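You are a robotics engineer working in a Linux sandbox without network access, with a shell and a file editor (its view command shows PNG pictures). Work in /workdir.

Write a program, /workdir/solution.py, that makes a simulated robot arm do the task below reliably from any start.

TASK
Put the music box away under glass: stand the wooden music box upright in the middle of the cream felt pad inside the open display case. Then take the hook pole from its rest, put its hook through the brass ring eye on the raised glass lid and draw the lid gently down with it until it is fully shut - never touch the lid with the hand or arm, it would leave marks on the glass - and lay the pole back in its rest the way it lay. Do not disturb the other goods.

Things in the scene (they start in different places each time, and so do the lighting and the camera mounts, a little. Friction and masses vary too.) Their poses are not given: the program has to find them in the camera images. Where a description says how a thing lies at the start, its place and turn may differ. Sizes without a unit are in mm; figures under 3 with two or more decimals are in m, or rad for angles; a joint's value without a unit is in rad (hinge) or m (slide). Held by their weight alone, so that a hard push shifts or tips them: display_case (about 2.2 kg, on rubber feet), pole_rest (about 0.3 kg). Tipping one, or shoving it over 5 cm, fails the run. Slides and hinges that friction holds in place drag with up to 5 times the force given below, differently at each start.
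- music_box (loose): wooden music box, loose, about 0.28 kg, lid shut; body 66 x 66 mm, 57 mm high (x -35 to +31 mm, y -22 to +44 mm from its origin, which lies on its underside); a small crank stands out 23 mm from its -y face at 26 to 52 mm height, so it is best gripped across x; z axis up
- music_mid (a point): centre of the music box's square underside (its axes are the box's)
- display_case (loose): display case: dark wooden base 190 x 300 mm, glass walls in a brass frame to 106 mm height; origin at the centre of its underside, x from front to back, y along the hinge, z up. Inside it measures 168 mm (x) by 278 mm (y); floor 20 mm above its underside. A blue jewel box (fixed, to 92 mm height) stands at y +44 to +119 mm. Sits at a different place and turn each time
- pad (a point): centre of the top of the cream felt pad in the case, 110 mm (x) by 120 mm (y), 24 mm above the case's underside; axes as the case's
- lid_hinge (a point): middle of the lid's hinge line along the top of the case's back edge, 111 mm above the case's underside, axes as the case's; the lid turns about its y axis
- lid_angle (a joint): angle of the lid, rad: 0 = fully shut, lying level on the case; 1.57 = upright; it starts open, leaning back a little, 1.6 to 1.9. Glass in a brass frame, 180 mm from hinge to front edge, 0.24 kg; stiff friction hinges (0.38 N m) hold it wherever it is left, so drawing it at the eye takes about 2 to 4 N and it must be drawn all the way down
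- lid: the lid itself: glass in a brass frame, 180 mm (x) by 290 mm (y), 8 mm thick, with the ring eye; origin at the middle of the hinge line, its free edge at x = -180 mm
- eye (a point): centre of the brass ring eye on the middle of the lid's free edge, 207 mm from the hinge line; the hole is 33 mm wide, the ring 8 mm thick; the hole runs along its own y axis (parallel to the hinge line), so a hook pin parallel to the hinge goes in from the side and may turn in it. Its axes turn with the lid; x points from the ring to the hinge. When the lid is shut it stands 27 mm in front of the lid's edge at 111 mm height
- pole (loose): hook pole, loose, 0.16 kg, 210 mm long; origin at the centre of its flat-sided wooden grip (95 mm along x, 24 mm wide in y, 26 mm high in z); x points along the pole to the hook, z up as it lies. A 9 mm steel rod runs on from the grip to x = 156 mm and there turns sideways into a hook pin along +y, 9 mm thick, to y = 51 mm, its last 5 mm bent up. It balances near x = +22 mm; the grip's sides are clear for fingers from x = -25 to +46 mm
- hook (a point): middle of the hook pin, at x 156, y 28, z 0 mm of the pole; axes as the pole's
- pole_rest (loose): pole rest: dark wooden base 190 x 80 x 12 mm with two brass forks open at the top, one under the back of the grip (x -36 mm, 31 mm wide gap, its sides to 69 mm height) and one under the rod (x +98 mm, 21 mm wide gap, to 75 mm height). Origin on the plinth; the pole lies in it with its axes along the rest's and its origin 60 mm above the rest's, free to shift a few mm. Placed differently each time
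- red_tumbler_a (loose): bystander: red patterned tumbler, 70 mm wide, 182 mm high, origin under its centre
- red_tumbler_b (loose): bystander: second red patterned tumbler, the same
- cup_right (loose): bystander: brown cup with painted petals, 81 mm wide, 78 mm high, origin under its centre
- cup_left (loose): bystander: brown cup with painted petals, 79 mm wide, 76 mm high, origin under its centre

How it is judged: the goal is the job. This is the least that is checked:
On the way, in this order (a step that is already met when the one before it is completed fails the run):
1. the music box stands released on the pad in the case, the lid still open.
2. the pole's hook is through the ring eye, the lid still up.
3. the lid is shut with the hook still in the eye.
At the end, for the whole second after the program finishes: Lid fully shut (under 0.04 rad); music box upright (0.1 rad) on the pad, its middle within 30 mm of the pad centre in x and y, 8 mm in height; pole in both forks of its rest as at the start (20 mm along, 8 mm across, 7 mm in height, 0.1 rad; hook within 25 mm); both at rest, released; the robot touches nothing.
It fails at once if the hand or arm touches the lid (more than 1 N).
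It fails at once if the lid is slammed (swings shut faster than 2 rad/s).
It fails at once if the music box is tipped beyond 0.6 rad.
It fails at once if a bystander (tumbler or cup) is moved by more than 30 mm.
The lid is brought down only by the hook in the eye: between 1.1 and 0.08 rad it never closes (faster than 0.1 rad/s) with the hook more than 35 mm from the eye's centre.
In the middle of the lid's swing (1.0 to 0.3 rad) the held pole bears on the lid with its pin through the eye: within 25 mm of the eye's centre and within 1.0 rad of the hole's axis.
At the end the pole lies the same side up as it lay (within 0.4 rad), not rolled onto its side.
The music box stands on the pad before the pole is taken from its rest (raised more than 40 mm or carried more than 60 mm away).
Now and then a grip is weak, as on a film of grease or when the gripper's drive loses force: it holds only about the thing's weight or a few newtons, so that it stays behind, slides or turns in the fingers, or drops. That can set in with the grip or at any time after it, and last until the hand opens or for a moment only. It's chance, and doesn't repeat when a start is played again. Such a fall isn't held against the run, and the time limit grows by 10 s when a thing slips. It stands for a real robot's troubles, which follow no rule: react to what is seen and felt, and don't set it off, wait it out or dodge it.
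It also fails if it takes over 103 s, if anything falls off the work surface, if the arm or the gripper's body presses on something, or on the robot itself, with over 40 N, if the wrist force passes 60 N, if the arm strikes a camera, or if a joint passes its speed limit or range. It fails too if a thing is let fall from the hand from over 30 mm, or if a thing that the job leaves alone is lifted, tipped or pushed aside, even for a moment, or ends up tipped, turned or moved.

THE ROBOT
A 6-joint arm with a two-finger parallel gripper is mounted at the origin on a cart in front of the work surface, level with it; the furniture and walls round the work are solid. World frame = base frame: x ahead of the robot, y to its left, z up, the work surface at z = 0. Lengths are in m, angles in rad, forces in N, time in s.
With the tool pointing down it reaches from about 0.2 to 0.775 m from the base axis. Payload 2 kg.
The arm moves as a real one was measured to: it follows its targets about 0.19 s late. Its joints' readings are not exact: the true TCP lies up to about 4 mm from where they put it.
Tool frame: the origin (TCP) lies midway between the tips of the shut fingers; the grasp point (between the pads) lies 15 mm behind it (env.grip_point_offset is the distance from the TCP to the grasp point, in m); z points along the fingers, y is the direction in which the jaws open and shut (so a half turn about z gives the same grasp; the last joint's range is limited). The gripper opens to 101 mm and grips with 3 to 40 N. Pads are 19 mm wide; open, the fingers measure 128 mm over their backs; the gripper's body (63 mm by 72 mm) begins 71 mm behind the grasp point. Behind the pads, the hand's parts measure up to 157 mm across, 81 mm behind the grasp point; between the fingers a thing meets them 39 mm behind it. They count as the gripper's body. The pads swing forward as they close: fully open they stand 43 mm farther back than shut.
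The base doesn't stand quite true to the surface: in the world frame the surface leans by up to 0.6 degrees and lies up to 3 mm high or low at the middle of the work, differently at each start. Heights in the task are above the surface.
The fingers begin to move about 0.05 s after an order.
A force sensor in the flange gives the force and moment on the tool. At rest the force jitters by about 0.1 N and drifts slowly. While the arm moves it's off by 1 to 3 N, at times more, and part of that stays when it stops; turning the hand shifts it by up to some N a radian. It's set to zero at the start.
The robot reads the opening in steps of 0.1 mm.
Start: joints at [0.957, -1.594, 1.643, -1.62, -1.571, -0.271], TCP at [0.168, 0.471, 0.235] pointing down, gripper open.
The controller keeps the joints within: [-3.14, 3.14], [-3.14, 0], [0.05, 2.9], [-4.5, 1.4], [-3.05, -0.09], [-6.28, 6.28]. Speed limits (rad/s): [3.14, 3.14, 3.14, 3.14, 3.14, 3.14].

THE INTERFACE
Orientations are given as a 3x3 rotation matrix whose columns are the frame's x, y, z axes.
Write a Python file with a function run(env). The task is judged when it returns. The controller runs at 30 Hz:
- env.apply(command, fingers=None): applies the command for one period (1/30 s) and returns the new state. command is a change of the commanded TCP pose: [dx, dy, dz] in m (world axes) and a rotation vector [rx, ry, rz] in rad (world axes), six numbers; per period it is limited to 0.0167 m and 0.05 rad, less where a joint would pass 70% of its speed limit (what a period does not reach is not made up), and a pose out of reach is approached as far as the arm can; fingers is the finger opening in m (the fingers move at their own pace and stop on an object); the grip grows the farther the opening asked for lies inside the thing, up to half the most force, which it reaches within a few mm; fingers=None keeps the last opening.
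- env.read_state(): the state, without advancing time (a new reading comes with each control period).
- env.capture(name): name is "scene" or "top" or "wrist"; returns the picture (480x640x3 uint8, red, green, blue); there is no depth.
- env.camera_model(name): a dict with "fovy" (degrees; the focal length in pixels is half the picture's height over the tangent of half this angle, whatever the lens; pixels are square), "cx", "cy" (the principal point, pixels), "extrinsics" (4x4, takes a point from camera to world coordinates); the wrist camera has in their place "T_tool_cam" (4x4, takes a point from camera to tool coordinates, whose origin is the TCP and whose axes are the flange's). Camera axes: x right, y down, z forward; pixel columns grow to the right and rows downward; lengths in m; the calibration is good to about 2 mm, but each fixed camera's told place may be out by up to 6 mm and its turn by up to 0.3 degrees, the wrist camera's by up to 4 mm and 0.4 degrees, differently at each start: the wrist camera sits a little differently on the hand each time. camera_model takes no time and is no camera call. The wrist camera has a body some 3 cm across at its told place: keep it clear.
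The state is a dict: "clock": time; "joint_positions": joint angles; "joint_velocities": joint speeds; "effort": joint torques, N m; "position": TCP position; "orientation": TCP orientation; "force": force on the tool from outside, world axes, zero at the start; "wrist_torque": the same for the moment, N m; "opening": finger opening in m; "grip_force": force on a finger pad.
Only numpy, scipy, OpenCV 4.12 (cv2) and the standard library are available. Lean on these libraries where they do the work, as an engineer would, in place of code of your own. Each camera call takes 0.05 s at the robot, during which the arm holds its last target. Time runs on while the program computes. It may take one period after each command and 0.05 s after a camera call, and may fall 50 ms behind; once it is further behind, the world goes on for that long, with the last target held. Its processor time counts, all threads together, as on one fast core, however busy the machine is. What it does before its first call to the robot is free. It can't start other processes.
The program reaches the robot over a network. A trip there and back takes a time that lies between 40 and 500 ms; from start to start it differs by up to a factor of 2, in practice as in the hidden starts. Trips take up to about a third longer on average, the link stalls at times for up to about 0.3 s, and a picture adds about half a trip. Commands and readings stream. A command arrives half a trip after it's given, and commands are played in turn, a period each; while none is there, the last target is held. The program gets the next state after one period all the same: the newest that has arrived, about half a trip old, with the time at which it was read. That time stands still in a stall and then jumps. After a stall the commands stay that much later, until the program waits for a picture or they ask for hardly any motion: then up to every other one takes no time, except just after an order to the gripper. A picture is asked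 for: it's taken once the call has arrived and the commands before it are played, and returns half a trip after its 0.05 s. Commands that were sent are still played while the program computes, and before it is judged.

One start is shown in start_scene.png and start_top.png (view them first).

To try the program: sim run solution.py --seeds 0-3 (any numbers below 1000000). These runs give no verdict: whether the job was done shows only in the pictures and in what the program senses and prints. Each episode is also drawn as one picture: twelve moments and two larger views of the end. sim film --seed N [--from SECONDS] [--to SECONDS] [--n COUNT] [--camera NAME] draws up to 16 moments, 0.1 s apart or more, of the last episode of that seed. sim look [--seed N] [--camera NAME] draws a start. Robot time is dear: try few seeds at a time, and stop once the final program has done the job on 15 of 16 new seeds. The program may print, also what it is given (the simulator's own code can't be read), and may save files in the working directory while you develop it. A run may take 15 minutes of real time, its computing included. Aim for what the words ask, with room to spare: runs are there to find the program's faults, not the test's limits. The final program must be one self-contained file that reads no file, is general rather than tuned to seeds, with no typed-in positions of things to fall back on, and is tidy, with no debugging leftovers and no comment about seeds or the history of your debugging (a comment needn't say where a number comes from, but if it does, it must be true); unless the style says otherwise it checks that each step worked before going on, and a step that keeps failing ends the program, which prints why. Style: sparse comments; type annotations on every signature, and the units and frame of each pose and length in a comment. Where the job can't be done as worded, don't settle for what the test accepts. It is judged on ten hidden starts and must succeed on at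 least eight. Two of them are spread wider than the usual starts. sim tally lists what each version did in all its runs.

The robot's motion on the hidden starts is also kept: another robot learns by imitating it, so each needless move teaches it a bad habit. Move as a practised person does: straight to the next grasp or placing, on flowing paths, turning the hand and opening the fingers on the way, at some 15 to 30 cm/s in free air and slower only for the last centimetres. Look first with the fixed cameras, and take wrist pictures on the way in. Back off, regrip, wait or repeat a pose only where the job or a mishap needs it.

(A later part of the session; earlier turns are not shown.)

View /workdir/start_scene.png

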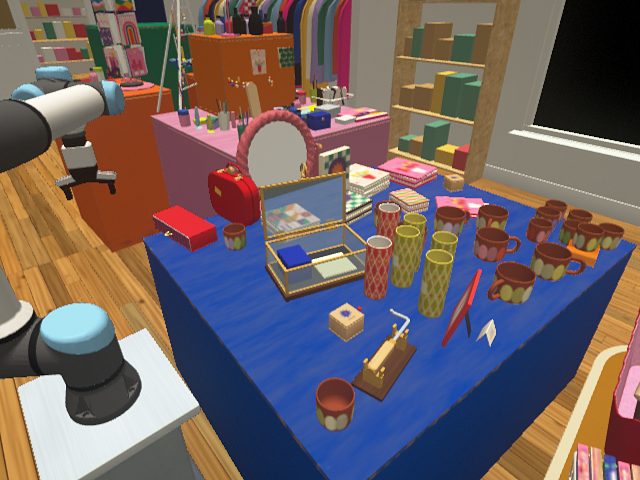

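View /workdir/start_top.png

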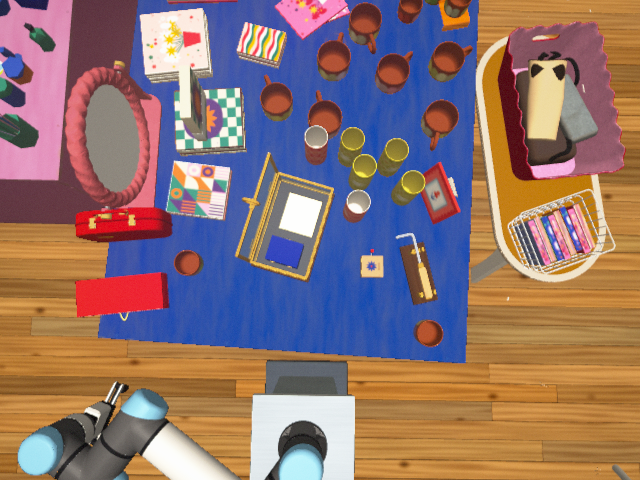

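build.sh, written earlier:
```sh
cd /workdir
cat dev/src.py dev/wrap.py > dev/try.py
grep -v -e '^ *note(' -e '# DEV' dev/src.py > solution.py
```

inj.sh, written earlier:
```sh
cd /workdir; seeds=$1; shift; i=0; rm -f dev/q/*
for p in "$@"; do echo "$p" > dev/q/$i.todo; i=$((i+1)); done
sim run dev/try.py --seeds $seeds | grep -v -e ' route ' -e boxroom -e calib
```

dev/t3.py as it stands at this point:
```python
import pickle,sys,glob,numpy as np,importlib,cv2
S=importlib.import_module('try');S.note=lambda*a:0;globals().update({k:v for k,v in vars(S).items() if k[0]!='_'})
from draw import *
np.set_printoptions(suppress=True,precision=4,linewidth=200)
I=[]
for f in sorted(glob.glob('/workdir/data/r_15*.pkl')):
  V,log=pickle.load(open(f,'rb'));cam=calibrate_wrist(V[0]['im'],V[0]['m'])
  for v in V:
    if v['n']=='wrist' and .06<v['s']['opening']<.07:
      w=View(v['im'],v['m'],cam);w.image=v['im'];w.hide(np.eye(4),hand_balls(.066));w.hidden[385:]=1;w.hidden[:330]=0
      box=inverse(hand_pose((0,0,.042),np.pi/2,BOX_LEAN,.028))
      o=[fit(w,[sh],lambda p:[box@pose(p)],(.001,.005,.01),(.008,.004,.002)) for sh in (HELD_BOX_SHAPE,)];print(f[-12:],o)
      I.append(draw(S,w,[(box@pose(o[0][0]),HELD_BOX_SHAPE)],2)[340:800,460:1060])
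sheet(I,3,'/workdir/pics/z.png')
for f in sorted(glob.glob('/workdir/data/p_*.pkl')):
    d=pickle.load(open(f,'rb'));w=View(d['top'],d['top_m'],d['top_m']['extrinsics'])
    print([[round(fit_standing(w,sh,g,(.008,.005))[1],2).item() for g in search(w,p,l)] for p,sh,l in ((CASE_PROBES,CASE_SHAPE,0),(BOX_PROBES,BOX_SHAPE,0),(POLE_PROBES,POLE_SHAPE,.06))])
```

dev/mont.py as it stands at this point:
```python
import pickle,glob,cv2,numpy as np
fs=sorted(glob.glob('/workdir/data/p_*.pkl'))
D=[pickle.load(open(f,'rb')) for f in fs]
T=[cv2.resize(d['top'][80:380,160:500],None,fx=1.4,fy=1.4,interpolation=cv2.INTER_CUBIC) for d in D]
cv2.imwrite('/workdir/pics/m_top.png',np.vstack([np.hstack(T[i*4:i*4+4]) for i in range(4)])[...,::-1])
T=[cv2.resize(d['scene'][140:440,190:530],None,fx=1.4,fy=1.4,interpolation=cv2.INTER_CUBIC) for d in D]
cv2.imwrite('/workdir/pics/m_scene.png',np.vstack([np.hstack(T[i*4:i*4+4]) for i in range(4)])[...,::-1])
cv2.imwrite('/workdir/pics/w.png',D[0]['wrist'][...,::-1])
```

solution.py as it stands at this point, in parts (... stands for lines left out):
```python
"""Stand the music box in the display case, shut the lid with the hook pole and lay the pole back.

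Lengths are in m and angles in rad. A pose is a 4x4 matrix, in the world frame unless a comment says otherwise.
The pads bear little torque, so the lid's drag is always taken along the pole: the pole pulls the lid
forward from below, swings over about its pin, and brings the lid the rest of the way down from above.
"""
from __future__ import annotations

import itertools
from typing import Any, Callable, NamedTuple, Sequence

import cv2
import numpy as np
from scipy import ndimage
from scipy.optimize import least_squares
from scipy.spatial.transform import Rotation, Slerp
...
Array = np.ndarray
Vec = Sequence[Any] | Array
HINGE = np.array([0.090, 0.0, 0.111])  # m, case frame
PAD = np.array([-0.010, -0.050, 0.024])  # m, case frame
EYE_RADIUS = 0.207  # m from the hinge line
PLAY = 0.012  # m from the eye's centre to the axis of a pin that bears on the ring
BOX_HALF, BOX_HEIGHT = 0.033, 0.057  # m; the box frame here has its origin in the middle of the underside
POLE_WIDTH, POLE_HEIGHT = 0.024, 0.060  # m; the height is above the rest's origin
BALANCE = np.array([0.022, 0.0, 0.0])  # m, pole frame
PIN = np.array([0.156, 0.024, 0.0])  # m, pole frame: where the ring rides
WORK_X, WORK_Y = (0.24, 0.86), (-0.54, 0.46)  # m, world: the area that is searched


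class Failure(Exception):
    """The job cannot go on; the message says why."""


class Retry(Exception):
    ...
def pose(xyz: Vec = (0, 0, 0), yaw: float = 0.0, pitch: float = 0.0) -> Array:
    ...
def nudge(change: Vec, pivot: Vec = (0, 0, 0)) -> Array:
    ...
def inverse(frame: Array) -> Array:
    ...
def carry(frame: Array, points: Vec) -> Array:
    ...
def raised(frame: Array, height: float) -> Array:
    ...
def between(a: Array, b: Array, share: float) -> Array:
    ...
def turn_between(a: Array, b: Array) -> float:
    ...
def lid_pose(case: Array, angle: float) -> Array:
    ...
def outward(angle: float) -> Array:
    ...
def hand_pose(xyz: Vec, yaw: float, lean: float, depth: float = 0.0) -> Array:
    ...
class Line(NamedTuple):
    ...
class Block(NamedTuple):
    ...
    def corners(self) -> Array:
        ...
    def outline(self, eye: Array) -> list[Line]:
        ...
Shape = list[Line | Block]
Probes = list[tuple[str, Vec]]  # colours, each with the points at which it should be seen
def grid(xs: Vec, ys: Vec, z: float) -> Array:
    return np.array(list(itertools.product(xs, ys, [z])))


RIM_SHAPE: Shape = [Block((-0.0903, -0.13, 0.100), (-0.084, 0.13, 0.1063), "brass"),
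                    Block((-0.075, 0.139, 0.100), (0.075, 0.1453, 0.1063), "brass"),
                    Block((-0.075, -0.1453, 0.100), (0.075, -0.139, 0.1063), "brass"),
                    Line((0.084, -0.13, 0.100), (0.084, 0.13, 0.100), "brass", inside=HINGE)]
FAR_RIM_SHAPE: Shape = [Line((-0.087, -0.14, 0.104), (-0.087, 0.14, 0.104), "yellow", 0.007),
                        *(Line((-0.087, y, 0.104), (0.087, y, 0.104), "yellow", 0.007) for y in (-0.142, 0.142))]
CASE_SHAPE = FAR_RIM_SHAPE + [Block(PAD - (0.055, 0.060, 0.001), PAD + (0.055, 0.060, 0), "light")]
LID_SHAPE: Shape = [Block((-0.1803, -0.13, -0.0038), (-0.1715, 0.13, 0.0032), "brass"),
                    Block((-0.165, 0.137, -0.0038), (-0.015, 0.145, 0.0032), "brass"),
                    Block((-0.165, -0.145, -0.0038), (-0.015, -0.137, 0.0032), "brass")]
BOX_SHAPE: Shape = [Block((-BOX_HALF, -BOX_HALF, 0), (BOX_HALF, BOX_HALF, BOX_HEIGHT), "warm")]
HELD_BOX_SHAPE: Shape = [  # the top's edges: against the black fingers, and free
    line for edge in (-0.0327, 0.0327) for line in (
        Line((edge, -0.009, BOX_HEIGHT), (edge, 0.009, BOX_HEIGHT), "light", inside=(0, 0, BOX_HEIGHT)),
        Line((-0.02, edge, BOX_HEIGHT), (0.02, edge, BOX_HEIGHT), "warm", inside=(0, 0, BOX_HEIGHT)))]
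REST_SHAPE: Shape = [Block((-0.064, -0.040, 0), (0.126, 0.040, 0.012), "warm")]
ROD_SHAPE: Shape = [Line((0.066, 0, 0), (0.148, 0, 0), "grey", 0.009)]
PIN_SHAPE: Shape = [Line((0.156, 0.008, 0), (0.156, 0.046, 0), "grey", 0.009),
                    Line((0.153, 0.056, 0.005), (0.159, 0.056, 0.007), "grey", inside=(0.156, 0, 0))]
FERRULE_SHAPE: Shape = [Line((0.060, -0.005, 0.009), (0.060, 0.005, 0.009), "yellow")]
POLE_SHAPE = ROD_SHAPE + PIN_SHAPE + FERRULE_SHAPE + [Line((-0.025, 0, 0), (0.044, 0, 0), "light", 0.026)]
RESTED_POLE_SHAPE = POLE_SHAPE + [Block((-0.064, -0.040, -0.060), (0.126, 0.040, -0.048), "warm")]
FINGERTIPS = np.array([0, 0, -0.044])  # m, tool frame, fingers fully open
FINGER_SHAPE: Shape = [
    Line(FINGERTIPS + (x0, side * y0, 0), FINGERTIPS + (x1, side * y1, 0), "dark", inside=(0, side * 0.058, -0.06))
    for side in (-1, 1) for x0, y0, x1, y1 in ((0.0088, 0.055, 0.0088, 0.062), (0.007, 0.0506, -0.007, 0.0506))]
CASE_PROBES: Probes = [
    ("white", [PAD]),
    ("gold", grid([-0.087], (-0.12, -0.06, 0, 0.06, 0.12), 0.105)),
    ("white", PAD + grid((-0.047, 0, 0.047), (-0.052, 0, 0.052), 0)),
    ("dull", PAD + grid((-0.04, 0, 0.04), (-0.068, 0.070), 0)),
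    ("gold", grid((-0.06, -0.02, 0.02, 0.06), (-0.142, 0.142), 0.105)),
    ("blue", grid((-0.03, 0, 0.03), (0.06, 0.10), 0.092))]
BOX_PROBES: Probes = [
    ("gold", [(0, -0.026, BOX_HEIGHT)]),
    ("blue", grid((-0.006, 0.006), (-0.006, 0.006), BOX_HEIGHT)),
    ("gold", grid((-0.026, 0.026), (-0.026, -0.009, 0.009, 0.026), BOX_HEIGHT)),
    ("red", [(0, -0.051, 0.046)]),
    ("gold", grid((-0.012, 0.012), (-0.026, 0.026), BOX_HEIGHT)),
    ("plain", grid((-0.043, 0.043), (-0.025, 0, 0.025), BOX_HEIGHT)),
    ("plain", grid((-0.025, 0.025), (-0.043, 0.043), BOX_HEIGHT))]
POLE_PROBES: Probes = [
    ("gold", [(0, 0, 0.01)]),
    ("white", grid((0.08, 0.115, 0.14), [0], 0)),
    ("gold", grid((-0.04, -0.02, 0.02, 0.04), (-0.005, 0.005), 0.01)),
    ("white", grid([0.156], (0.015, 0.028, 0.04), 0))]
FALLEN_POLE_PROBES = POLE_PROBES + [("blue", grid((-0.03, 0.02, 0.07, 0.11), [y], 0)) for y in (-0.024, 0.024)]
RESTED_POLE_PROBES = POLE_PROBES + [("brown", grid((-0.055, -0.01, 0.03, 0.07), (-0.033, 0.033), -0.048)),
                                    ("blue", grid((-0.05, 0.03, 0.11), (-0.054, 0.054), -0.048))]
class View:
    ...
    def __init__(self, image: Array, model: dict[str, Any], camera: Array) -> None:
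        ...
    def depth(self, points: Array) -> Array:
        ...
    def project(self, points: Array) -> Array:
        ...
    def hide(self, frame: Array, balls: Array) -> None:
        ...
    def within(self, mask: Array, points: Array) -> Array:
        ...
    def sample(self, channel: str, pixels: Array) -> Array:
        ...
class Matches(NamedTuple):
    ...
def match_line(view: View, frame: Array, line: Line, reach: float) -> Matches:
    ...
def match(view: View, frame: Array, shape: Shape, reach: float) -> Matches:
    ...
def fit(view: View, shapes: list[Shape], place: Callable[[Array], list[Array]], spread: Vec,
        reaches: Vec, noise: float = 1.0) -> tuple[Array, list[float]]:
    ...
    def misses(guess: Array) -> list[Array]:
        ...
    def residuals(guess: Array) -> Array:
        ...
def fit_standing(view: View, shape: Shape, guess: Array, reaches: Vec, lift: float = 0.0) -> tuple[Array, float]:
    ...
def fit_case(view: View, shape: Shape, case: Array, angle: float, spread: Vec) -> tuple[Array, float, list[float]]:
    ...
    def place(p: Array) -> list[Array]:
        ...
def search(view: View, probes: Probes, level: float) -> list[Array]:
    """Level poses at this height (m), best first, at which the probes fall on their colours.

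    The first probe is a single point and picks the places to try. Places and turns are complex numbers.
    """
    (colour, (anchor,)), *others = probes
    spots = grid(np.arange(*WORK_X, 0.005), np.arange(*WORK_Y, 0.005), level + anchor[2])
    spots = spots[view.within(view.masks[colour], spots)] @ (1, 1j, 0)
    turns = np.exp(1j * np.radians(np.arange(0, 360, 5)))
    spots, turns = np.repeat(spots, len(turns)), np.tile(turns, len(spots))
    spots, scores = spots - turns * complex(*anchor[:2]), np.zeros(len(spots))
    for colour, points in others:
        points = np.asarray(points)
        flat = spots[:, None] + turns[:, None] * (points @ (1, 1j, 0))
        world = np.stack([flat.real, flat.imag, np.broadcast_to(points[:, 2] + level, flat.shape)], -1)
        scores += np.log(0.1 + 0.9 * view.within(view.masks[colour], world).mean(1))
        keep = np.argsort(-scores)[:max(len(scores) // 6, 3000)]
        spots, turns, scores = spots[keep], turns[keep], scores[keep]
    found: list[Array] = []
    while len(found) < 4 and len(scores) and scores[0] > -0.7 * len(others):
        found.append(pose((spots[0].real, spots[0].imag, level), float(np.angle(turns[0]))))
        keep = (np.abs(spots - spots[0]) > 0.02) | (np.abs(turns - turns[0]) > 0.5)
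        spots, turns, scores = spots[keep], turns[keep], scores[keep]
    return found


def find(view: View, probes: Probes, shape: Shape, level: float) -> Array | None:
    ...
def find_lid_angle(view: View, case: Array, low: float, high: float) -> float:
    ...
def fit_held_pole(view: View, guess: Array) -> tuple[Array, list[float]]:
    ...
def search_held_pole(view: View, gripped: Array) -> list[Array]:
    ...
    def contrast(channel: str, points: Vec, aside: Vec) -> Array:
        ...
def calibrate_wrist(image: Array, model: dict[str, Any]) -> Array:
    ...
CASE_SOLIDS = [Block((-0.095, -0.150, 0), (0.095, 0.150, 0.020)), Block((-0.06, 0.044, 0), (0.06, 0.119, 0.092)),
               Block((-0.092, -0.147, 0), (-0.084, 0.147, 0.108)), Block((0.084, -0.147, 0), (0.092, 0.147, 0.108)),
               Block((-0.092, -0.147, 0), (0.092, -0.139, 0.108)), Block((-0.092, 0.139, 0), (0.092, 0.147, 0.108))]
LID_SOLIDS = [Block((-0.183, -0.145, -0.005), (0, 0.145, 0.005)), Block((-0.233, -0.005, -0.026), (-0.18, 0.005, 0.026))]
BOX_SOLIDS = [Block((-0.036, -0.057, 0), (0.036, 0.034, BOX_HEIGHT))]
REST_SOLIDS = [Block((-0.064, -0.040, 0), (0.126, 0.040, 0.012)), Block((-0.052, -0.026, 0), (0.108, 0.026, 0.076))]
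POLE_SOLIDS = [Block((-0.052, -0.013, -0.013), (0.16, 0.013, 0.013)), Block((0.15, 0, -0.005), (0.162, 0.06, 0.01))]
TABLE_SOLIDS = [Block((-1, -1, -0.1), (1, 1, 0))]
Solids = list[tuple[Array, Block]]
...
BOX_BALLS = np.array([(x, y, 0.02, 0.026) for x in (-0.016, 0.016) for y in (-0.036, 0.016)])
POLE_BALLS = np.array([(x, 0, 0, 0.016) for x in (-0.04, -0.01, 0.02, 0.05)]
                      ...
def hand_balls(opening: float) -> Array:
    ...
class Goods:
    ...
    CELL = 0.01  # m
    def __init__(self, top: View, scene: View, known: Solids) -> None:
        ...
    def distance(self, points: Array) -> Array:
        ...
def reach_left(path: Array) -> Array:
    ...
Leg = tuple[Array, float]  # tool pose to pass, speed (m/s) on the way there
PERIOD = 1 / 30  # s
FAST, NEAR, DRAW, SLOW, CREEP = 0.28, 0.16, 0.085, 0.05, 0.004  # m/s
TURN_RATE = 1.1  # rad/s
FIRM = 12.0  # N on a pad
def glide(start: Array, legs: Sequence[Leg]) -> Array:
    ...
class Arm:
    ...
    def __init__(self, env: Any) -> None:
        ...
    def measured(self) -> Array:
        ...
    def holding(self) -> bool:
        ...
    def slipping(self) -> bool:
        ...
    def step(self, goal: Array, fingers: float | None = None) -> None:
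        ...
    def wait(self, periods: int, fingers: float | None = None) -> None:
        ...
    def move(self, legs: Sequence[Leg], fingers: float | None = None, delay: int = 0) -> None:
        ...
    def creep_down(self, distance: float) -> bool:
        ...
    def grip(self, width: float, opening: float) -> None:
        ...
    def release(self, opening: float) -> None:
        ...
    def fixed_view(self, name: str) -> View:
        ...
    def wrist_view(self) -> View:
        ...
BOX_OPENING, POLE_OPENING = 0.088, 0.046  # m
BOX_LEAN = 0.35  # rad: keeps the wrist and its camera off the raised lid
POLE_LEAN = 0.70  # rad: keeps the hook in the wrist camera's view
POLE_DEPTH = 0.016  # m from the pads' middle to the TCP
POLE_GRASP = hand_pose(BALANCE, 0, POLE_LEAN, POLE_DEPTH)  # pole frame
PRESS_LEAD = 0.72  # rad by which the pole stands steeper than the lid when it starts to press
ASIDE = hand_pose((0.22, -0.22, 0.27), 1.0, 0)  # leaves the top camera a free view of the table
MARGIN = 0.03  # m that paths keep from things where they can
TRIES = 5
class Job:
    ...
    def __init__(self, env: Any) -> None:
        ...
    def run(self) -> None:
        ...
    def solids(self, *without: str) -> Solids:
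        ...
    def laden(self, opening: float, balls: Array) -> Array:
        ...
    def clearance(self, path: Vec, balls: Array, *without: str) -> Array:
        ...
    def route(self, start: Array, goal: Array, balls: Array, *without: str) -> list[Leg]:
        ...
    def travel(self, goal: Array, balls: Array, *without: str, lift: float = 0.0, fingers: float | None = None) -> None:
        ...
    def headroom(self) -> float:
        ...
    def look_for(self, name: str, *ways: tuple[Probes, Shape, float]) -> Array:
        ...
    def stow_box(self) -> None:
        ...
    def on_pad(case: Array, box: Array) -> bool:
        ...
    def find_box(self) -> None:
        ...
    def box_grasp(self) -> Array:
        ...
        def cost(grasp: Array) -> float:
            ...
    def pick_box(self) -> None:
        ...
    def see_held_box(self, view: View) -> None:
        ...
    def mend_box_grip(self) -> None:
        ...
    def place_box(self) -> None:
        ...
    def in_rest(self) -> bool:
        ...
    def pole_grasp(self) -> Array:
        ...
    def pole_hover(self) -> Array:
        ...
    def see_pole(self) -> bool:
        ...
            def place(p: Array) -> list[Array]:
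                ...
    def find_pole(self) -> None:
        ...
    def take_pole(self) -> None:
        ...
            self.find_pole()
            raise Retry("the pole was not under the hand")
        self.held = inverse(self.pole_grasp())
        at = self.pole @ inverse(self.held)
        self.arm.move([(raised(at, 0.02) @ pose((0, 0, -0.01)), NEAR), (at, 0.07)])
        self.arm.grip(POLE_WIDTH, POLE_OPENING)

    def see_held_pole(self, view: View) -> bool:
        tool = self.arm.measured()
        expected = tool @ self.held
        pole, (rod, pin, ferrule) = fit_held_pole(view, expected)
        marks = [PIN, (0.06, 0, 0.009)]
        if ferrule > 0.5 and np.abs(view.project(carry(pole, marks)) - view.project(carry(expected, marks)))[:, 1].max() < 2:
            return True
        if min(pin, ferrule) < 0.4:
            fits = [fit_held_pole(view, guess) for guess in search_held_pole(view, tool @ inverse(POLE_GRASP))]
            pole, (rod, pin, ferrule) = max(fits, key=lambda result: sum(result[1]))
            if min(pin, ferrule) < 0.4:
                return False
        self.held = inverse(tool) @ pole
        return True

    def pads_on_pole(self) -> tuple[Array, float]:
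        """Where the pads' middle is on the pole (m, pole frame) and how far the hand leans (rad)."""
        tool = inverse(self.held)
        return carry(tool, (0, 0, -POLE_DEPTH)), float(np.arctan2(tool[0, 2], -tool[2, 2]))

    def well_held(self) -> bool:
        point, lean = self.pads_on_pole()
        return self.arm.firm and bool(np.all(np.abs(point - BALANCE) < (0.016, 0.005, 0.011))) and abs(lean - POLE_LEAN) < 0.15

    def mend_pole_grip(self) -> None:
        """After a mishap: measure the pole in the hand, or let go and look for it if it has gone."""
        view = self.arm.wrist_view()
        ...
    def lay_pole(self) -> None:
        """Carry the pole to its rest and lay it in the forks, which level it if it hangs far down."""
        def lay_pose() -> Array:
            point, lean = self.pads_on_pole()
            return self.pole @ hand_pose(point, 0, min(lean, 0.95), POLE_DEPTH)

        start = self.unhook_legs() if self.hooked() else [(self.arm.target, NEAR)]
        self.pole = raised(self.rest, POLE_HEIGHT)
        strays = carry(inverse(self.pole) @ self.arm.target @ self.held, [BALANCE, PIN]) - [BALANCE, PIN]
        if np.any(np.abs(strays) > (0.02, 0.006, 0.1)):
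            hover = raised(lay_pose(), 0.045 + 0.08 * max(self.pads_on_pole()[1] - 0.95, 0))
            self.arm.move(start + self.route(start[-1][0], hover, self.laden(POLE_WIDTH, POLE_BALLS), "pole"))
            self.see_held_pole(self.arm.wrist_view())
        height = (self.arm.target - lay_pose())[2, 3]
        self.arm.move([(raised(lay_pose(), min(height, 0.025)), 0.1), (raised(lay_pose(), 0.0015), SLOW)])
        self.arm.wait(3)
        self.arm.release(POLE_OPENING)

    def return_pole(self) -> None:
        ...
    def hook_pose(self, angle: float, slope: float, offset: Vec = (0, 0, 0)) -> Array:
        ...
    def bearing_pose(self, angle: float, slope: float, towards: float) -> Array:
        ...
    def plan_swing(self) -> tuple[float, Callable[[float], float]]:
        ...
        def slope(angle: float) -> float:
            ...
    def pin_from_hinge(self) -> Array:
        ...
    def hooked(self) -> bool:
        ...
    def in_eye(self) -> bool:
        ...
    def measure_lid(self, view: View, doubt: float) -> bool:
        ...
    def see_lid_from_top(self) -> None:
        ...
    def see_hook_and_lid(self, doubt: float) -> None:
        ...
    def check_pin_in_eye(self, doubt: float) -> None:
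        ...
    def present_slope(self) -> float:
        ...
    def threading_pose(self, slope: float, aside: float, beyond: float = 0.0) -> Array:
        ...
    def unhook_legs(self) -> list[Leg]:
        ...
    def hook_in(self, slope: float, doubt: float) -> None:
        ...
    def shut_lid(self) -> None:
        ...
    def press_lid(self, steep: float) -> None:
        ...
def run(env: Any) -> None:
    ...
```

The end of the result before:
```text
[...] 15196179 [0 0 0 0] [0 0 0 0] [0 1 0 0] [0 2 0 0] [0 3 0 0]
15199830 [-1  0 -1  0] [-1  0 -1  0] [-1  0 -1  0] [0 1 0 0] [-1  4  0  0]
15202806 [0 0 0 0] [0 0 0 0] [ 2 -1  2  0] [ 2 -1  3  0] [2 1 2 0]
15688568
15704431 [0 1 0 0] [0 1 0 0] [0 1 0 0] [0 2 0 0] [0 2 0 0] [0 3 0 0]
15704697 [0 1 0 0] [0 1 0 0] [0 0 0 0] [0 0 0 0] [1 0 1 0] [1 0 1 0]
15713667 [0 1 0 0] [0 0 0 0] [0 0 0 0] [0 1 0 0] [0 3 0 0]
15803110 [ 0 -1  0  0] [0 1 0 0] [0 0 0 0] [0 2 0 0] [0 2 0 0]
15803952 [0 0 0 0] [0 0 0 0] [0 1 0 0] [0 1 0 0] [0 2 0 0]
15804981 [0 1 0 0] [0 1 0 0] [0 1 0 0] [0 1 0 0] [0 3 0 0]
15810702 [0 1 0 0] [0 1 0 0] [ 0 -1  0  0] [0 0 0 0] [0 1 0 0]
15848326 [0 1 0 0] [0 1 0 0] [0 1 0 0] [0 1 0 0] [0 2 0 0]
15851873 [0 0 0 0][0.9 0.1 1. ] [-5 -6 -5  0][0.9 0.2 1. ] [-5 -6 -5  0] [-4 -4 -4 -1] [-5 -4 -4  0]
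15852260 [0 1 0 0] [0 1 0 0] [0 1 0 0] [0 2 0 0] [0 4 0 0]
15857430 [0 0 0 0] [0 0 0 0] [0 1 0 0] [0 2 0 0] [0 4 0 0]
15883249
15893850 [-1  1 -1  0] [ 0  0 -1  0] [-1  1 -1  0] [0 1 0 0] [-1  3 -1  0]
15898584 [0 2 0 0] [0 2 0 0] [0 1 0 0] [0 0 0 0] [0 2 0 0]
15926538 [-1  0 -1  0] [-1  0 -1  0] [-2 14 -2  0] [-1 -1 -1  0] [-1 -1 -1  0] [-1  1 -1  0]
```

```bash
cd /workdir/dev && cat > t5.py <<'E'
import pickle,sys,glob,numpy as np,importlib,cv2,time
S=importlib.import_module('try');S.note=lambda*a:0;globals().update({k:v for k,v in vars(S).items() if k[0]!='_'})
np.set_printoptions(suppress=True,precision=2,linewidth=200)
for f in sorted(glob.glob('/workdir/data/r_*.pkl')):
    V,log=pickle.load(open(f,'rb'))
    if f<'/workdir/data/r_15': continue
    cam=calibrate_wrist(V[0]['im'],V[0]['m']);o=[]
    for v in V:
        if v['n']=='wrist' and .02<v['s']['opening']<.026:
            w=View(v['im'],v['m'],cam);w.hide(np.eye(4),hand_balls(.024));e=inverse(POLE_GRASP)
            p,sh=max([fit_held_pole(w,g) for g in search_held_pole(w,e)],key=lambda r:sum(r[1]))
            d=(carry(inverse(e)@p,[PIN,BALANCE])-[PIN,BALANCE])[:,::2]*1000
            o.append('%s%s'%(d.ravel().round().astype(int),'' if min(sh)>.5 else np.round(sh,1)))
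    print(f[-12:-4],*o[:6])
E
python3 t5.py
cat > t6.py <<'E'
import pickle,sys,glob,numpy as np,importlib,cv2,time,inspect
S=importlib.import_module('try');S.note=lambda*a:0
src=inspect.getsource(S.search).replace("found.append(","SC.append(scores[0]/len(others));found.append(");S.SC=[];exec("from __future__ import annotations\n"+src,vars(S))
globals().update({k:v for k,v in vars(S).items() if k[0]!='_'})
R=[]
for f in sorted(glob.glob('/workdir/data/p_*.pkl')):
    d=pickle.load(open(f,'rb'));m=d['top_m'];w=View(d['top'],m,m['extrinsics']);r=[]
    for p,l in ((CASE_PROBES,0),(BOX_PROBES,0),(RESTED_POLE_PROBES,.06),(FALLEN_POLE_PROBES,.013)):
        S.SC.clear();S.search(w,p,l);r.append((S.SC+[-1])[0])
    R.append(r)
R=np.array(R);print(R.min(0),R.max(0),np.sort(R[:,3]).round(2))
E
python3 t6.py
```

```text
15032373 [0 1 0 0] [0 1 0 0] [ 2 -1  2 -6] [-2  6 -2  6] [-2  4 -2  6] [-2  5 -2  6]
15034896 [0 1 0 0] [0 0 0 0] [ 2 -1  2 -6] [-3  3 -3  6] [-3  3 -3  6] [0 1 0 0]
15036146 [  5  -4   5 -11] [0 0 0 0] [ 3 -3  3 -6] [  6  -5   6 -12] [0 1 1 0] [-2  3 -2  6]
15049964 [0 1 0 0] [0 0 0 0] [ 3 -2  3 -6] [1 1 1 0] [-2  4 -2  6] [0 1 1 0]
15194845 [ 3 -2  3 -6] [ 3 -2  3 -6] [  5  -4   5 -11] [1 1 1 0] [ 3  1  3 -6]
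15196179 [0 0 0 0] [0 0 0 0] [0 0 0 0] [ 3  0  3 -6] [ 2  1  2 -6]
15199830 [-1  0 -1  0] [-1  0 -1  0] [ 2 -2  2 -6] [-3  4 -3  6] [ 2  2  2 -6]
15202806 [0 0 0 0] [ 3 -3  3 -6] [ 3 -1  3  0] [0 1 0 6] [2 1 2 0]
15688568
15704431 [ 2 -1  2 -6] [ 2 -1  2 -6] [ 2 -1  2 -6] [-2  4 -2  6] [-2  4 -2  6] [ 2  1  2 -6]
15704697 [-2  3 -2  6] [-2  4 -2  6] [0 0 0 0] [0 0 0 0] [1 0 1 0] [ 3 -2  3 -6]
15713667 [0 1 0 0] [ 2 -2  2 -6] [ 2 -2  2 -6] [0 1 0 0] [ 2  1  2 -6]
15803110 [ 0 -1  0  0] [ 3 -2  3 -6] [-2  3 -2  6] [0 2 1 0] [-2  5 -2  6]
15803952 [  5  -4   5 -11][0.5 0.9 1. ] [ 2 -2  2 -6] [ 2 -2  2 -6] [0 1 0 0] [ 2  0  2 -6]
15804981 [ 2 -1  3 -6] [0 1 0 0] [ 3 -1  3 -6] [0 1 0 0] [ 2  1  2 -6]
15810702 [ 2 -2  3 -6] [0 1 0 0] [ 2 -2  2 -6] [-2  2 -2  6] [ 2 -1  2 -6]
15848326 [ 2 -1  2 -6] [ 2 -1  2 -6] [  4  -3   4 -11] [0 1 0 0] [  4  -2   4 -11]
15851873 [ -5 -40   3   5][0.  0.1 1. ] [ -1  -9  -1 -12] [ -1 -10  -1 -12] [-2 -6 -2 -6] [-2 -6 -2 -6]
15852260 [ 3 -2  3 -6] [0 1 0 0] [-2  3 -2  6] [-2  4 -2  6] [0 4 0 0]
15857430 [-3  3 -3  6] [0 0 0 0] [ 2 -1  2 -6] [ 2  0  2 -6] [ 2  2  2 -6]
15883249
15893850 [ 2 -2  2 -6] [-1  0 -1  0] [0 1 0 0] [ 2 -1  2 -6] [ 2  1  2 -6]
15898584 [0 2 0 0] [0 2 0 0] [  5  -4   5 -11][0.1 0.8 1. ] [  4  -4   5 -11][0.  0.7 1. ] [-3  4 -3  6]
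15926538 [-3  2 -3  6] [-3  2 -3  6] [-1 13  0 -6] [  4  -5   4 -12] [-1 -1 -1  0] [ 1 -1  1 -6]
[-0.0893 -0.0425 -0.0477 -0.3386] [ 0.     0.     0.    -0.051] [-0.34 -0.34 -0.33 -0.32 -0.31 -0.3  -0.29 -0.29 -0.29 -0.29 -0.29 -0.29 -0.29 -0.29 -0.28 -0.27 -0.27 -0.27 -0.26 -0.26 -0.26 -0.25 -0.24 -0.24 -0.24 -0.24 -0.24 -0.24 -0.24 -0.22 -0.22 -0.22 -0.21
 -0.2  -0.2  -0.2  -0.2  -0.2  -0.19 -0.19 -0.19 -0.17 -0.17 -0.17 -0.17 -0.17 -0.17 -0.15 -0.15 -0.15 -0.13 -0.13 -0.13 -0.13 -0.12 -0.05]
```

```bash
cd /workdir && python3 - <<'E'
s=open('dev/src.py').read()
a=s.index("    def see_held_pole(");b=s.index("    def pads_on_pole(")
s=s[:a]+'''    def see_held_pole(self, view: View) -> bool:
        """Follow any slip of the pole between the pads. The steel pin does not show against every background."""
        tool = self.arm.measured()
        expected = tool @ self.held
        pole, (_, pin, ferrule) = fit_held_pole(view, expected)
        note('held', carry(inverse(expected), pole[:3, 3]), turn_between(pole, expected), (pin, ferrule))
        now, before = (view.project(carry(frame, [PIN, FERRULE]))[:, 1] for frame in (pole, expected))
        moved = np.abs(now - before).max() if ferrule > 0.5 else np.inf  # pixels
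        if moved < 2:
            return True
        if min(pin, ferrule) < 0.4:
            fits = [fit_held_pole(view, guess) for guess in search_held_pole(view, tool @ inverse(POLE_GRASP))]
            found, (_, pin, ferrule) = max(fits, key=lambda result: sum(result[1]))
            note('searched', carry(inverse(expected), found[:3, 3]), turn_between(found, expected), (pin, ferrule))
            if min(pin, ferrule) >= 0.4:
                pole = found
            elif moved > 20:
                return False
        self.held = inverse(tool) @ pole
        return True

'''+s[b:]
s=s.replace('''WORK_X, WORK_Y =''','''FERRULE = np.array([0.060, 0.0, 0.009])  # m, pole frame: the top of the brass ferrule's front edge
WORK_X, WORK_Y =''')
s=s.replace('[Line((0.060, -0.005, 0.009), (0.060, 0.005, 0.009), "yellow")]','[Line(FERRULE - (0, 0.005, 0), FERRULE + (0, 0.005, 0), "yellow")]')
s=s.replace('''        height = (self.arm.target - lay_pose())[2, 3]
        self.arm.move([(raised(lay_pose(), min(height, 0.025)), 0.1), (raised(lay_pose(), 0.0015), SLOW)])
        self.arm.wait(3)
''','''        doubt = 0.006 if np.linalg.norm(self.pads_on_pole()[0] - BALANCE) > 0.003 else 0.0  # m in height, after a slip
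        height = (self.arm.target - lay_pose())[2, 3]
        self.arm.move([(raised(lay_pose(), min(height, 0.025)), 0.1), (raised(lay_pose(), 0.0015 + doubt), SLOW)])
        self.arm.creep_down(1.5 * doubt)
        self.arm.wait(3)
''')
open('dev/src.py','w').write(s)
E
sh dev/build.sh; sh dev/inj.sh 11-14 "('pole',7.5,0.0002,99)" "('pole',1.0,0.0002,99)" "('pole',10.5,0.0002,99)" "('pole',16.5,0.0002,99)"; rm -f dev/q/*
```

```text
seed 11: ran (48.09 s, 1.01 s of it while the program computed)
  peaks (forces smoothed over 0.04 s; joint_speed as a share of its limit): {'wrist_N': 12.45, 'joint_speed': 0.44}
  printed:
    4.5 box [ 0.3619 -0.2447 -0.0039  2.48  ] [ 0.3514 -0.2435  0.      2.4646] 0.9062
    8.4 case [ 0.4916  0.0167 -0.0069  1.1288] [0.4921 0.0157 0.     1.1097] [1.     0.9545]
    8.4 heldbox [ 0.0002 -0.0016 -0.0005] 1.0
    12.2 on pad [-0.     -0.0016  0.      1.5716] 1.0
    12.6 rest [ 0.0038  0.0017 -0.0056  0.0082 -0.0003  0.0003  0.0043] [0.7368 0.9787]
    14.2 swing 0.85 0.15
    16.8 held [ 0.0004 -0.0004  0.0003] 0.0022 [0.6875 1.    ]
    16.8 lid 1.6393 1.6502 [ 0.4937  0.0165 -0.0078  1.126 ] [ 0.4916  0.0167 -0.0069  1.1288] [0.9667 0.9775] [-0.013  -0.0674 -0.002 ]
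    18.5 held [ 0.0004 -0.0004  0.0002] 0.0033 [0.8125 1.    ]
    18.5 lid 1.6502 1.6472 [ 0.4934  0.0155 -0.0058  1.1199] [ 0.4937  0.0165 -0.0078  1.126 ] [0.92   0.9787] [0.0036 0.0006 0.0026]
    21.4 held [ 0.0004 -0.0004  0.0002] 0.0036 [0.75 1.  ]
    21.4 lid 0.85 0.8591 [ 0.493   0.0174 -0.0075  1.1155] [ 0.4934  0.0155 -0.0058  1.1199] [0.99   0.9667] [-0.0052 -0.0019 -0.0126]
    inject ('pole', 10.5, 0.0002, 99) 24.75
    25.1 s, shut_lid: the grip gave way
    25.5 held [0.0003 0.0001 0.    ] 0.0014 [0.875 1.   ]
    25.5 lid 0.1118 0.1705 [ 0.493   0.0174 -0.0075  1.1164] [ 0.493   0.0174 -0.0075  1.1155] [0.     0.4375] [ 0.0024  0.0001 -0.018 ]
    25.5 lid 1.41 1.41 [ 0.493   0.0174 -0.0075  1.1155] [ 0.493   0.0174 -0.0075  1.1155] [0. 0.] [ 0.1574 -0.     -0.1994]
    29.4 held [ 0.0003 -0.     -0.0001] 0.0106 [1. 1.]
    inject over 30.5833 2.9145241901278496 0.023956
    32.0 rest [-0.0047  0.0002  0.0001  0.0023  0.004  -0.0018  0.0036] [0.7368 1.    ]
    33.6 swing 0.85 0.15
    36.9 held [ 0.0009 -0.0004  0.0003] 0.0026 [0.9375 1.    ]
    36.9 lid 0.1118 0.1118 [ 0.493   0.0174 -0.0075  1.1155] [ 0.493   0.0174 -0.0075  1.1155] [0. 0.] [-0.0109 -0.0658  0.0105]
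    36.9 lid 0.06 0.06 [ 0.493   0.0174 -0.0075  1.1155] [ 0.493   0.0174 -0.0075  1.1155] [0. 0.] [-0.01   -0.0658  0.0218]
    38.5 held [ 0.     -0.0001  0.    ] 0.0008 [0.75 1.  ]
    38.5 lid 0.1118 0.1522 [ 0.493   0.0174 -0.0075  1.1169] [ 0.493   0.0174 -0.0075  1.1155] [0.    0.125] [-0.0018  0.0002 -0.0087]
    38.5 lid 0.165 0.1634 [ 0.493   0.0174 -0.0075  1.1163] [ 0.493   0.0174 -0.0075  1.1155] [0.   0.25] [-0.0017  0.0001 -0.011 ]
    40.3 held [ 0.     -0.0001  0.    ] 0.0008 [0.75 1.  ]
    40.3 gap 0.0021
    44.0 held [-0.      0.     -0.0002] 0.0026 [0.9375 1.    ]
    46.7 rest [-0.0007 -0.0001  0.0016  0.003  -0.0002 -0.0005 -0.0056] [0.7368 1.    ]
    done: the music box is on the pad, the lid is shut and the pole lies in its rest
    /workdir/data/r_16554871.pkl
seed 12: ran (45.44 s, 0.85 s of it while the program computed)
  peaks (forces smoothed over 0.04 s; joint_speed as a share of its limit): {'wrist_N': 14.86, 'joint_speed': 0.34}
  printed:
    4.2 box [ 0.4722 -0.0538 -0.0006 -1.7502] [ 0.4707 -0.05    0.     -1.7807] 0.9062
    8.3 case [ 0.6427  0.0844 -0.0017  1.1829] [0.6436 0.0842 0.     1.1626] [0.9855 1.    ]
    8.3 heldbox [-0.0001 -0.001  -0.    ] 1.0
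    13.2 on pad [-0.0005 -0.0024  0.     -1.5629] 1.0
    13.6 rest [ 0.0006 -0.0001 -0.0003  0.0153  0.0063 -0.0005  0.0058] [0.7368 1.    ]
    15.2 swing 0.67 0.225
    inject ('pole', 1.0, 0.0002, 99) 16.35
    16.8 s, shut_lid: the grip gave way
    17.3 held [-0.0001 -0.0003 -0.0002] 0.0145 [0.9375 1.    ]
    19.0 held [-0.     -0.     -0.0001] 0.0004 [0.9375 1.    ]
    inject over 20.175 3.861798271536827 0.023956
    21.7 rest [-0.0009  0.0002  0.0007  0.0002  0.0005 -0.0007  0.0028] [0.7368 1.    ]
    23.3 swing 0.67 0.225
    26.6 held [ 0.0003 -0.0003 -0.    ] 0.0055 [0.875 1.   ]
    26.6 lid 1.702 1.7127 [ 0.6445  0.0851 -0.0021  1.1808] [ 0.6427  0.0844 -0.0017  1.1829] [1.     0.8941] [-0.0127 -0.0672 -0.0024]
    28.3 held [ 0.0003 -0.0003 -0.    ] 0.0052 [0.8125 1.    ]
    28.3 lid 1.7127 1.7046 [ 0.6443  0.0846 -0.0009  1.1777] [ 0.6445  0.0851 -0.0021  1.1808] [0.9524 0.9362] [0.0029 0.0004 0.0033]
    31.7 held [ 0.0003 -0.0004 -0.    ] 0.0097 [0.75 1.  ]
    31.7 lid 0.67 0.6917 [ 0.6422  0.0849 -0.003   1.1739] [ 0.6443  0.0846 -0.0009  1.1777] [1.    0.625] [-0.0106 -0.0029 -0.01  ]
    37.2 held [ 0.0003  0.0003 -0.0001] 0.0038 [0.8125 1.    ]
    37.2 gap -0.0011
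    41.3 held [ 0.0001  0.0004 -0.0006] 0.0204 [0.9375 1.    ]
    44.0 rest [ 0.0002  0.      0.     -0.0004 -0.0005 -0.0012  0.011 ] [0.7368 1.    ]
    done: the music box is on the pad, the lid is shut and the pole lies in its rest
    /workdir/data/r_16547489.pkl
seed 13: ran (35.58 s, 0.72 s of it while the program computed)
  peaks (forces smoothed over 0.04 s; joint_speed as a share of its limit): {'wrist_N': 16.13, 'joint_speed': 0.47}
  printed:
    3.9 box [ 0.4402 -0.0294 -0.001   0.4936] [ 0.4468 -0.026   0.      0.4842] 0.9062
    7.6 case [ 0.5661  0.1181 -0.0029  1.1959] [0.566  0.116  0.     1.1908] [0.9444 0.9524]
    7.6 heldbox [-0.0001  0.0014  0.0004] 1.0
    12.2 on pad [ 0.0035 -0.003   0.     -1.5817] 1.0
    12.5 rest [-0.0007  0.0007 -0.0034  0.0089  0.0076 -0.0007  0.0055] [0.7368 0.9787]
    14.1 swing 0.79 0.15
    17.1 held [-0.0001 -0.0003 -0.    ] 0.0057 [0.9375 1.    ]
    17.1 lid 1.621 1.631 [ 0.5667  0.118  -0.0021  1.1997] [ 0.5661  0.1181 -0.0029  1.1959] [0.9375 0.9773] [-0.0119 -0.0669 -0.0015]
    18.8 held [-0.0001 -0.0003  0.0001] 0.002 [0.75 1.  ]
    18.8 lid 1.631 1.6274 [ 0.5662  0.1171 -0.0014  1.2007] [ 0.5667  0.118  -0.0021  1.1997] [0.96   0.9255] [0.0026 0.0005 0.003 ]
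    22.0 held [-0.0001 -0.0003  0.0001] 0.0028 [0.8125 1.    ]
    22.0 lid 0.79 0.7909 [ 0.5658  0.1188 -0.0016  1.1977] [ 0.5662  0.1171 -0.0014  1.2007] [0.9903 0.9778] [-0.0053 -0.0012 -0.012 ]
    28.2 held [ 0.0002 -0.0001  0.0001] 0.0056 [0.875 1.   ]
    28.2 gap -0.0015
    inject ('pole', 16.5, 0.0002, 99) 30.6917
    31.1 s, return_pole: the grip gave way
    31.5 held [-0.0001 -0.     -0.0004] 0.0225 [0.9375 1.    ]
    inject over 32.7667 4.187749028205872 0.023956
    34.2 rest [-0.0004  0.0002 -0.      0.0013  0.0003 -0.0023  0.009 ] [0.7368 0.9362]
    done: the music box is on the pad, the lid is shut and the pole lies in its rest
    /workdir/data/r_16540383.pkl
seed 14: ran (53.29 s, 1.19 s of it while the program computed)
  peaks (forces smoothed over 0.04 s; joint_speed as a share of its limit): {'wrist_N': 13.79, 'joint_speed': 0.35}
  printed:
    4.1 box [ 0.5064 -0.0016 -0.0026  1.5124] [0.5029 0.0036 0.     1.4819] 0.9062
    8.1 case [ 0.4895  0.1995 -0.004   1.4223] [0.4897 0.2    0.     1.4059] [1.     0.7059]
    8.1 heldbox [0.     0.001  0.0005] 1.0
    13.1 on pad [-0.0022  0.0004  0.      1.5755] 1.0
    13.5 rest [-0.0011  0.0011 -0.0015  0.0076  0.004  -0.0008  0.0073] [0.7368 0.9149]
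    15.1 swing 0.85 0.15
    15.4 s, shut_lid: the grip gave way
    15.8 held [-0.0009 -0.0001 -0.0001] 0.0028 [0.9375 1.    ]
    17.8 rest [-0.0007  0.0002  0.0003  0.001   0.0015 -0.0016  0.0073] [0.7368 0.9149]
    19.3 swing 0.85 0.15
    22.8 held [ 0.0003 -0.0002 -0.0001] 0.004 [0.9375 1.    ]
    22.8 lid 1.7942 1.8078 [ 0.4917  0.2002 -0.0042  1.4224] [ 0.4895  0.1995 -0.004   1.4223] [0.96   0.8214] [-0.0128 -0.0647 -0.0023]
    inject ('pole', 7.5, 0.0002, 99) 22.8417
    23.2 s, shut_lid: the grip gave way
    23.6 held [ 0.0003 -0.0001 -0.0001] 0.004 [0.9375 1.    ]
    27.0 held [ 0.0002 -0.0003 -0.    ] 0.0071 [0.9375 1.    ]
    inject over 28.2083 4.060717821121216 0.023956
    29.7 rest [ 0.0001  0.      0.0001 -0.0003  0.0001 -0.0011  0.0041] [0.7368 0.9362]
    31.2 swing 0.85 0.15
    34.9 held [-0.0015  0.0001  0.0003] 0.0336 [0.9375 1.    ]
    34.9 lid 1.8078 1.8073 [ 0.4917  0.2004 -0.0044  1.4196] [ 0.4917  0.2002 -0.0042  1.4224] [1.     0.8537] [-0.0083 -0.065   0.0026]
    36.5 held [ 0.0001  0.0001 -0.0002] 0.0005 [0.75 1.  ]
    36.5 lid 1.8073 1.8025 [ 0.4917  0.1998 -0.0036  1.4154] [ 0.4917  0.2004 -0.0044  1.4196] [0.8824 0.9043] [0.0023 0.0003 0.0029]
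    39.7 held [ 0.0001  0.     -0.0003] 0.0045 [0.75 1.  ]
    39.7 lid 0.85 0.8548 [ 0.4901  0.2009 -0.0045  1.4117] [ 0.4917  0.1998 -0.0036  1.4154] [1.  0.7] [-0.0051 -0.0026 -0.0133]
    45.5 held [ 0.0004  0.0004 -0.0007] 0.0281 [0.8125 1.    ]
    45.5 gap 0.0005
    49.2 held [-0.0003 -0.     -0.0002] 0.0079 [0.9375 1.    ]
    51.9 rest [-0.0002  0.      0.      0.0001  0.0014 -0.0024  0.0103] [0.7368 0.8936]
    done: the music box is on the pad, the lid is shut and the pole lies in its rest
    /workdir/data/r_16561373.pkl
seed 11 drawn, picture: /workdir/pics/film_91_11.png
seed 12 drawn, picture: /workdir/pics/film_91_12.png
seed 13 drawn, picture: /workdir/pics/film_91_13.png
seed 14 drawn, picture: /workdir/pics/film_91_14.png
4 run
```

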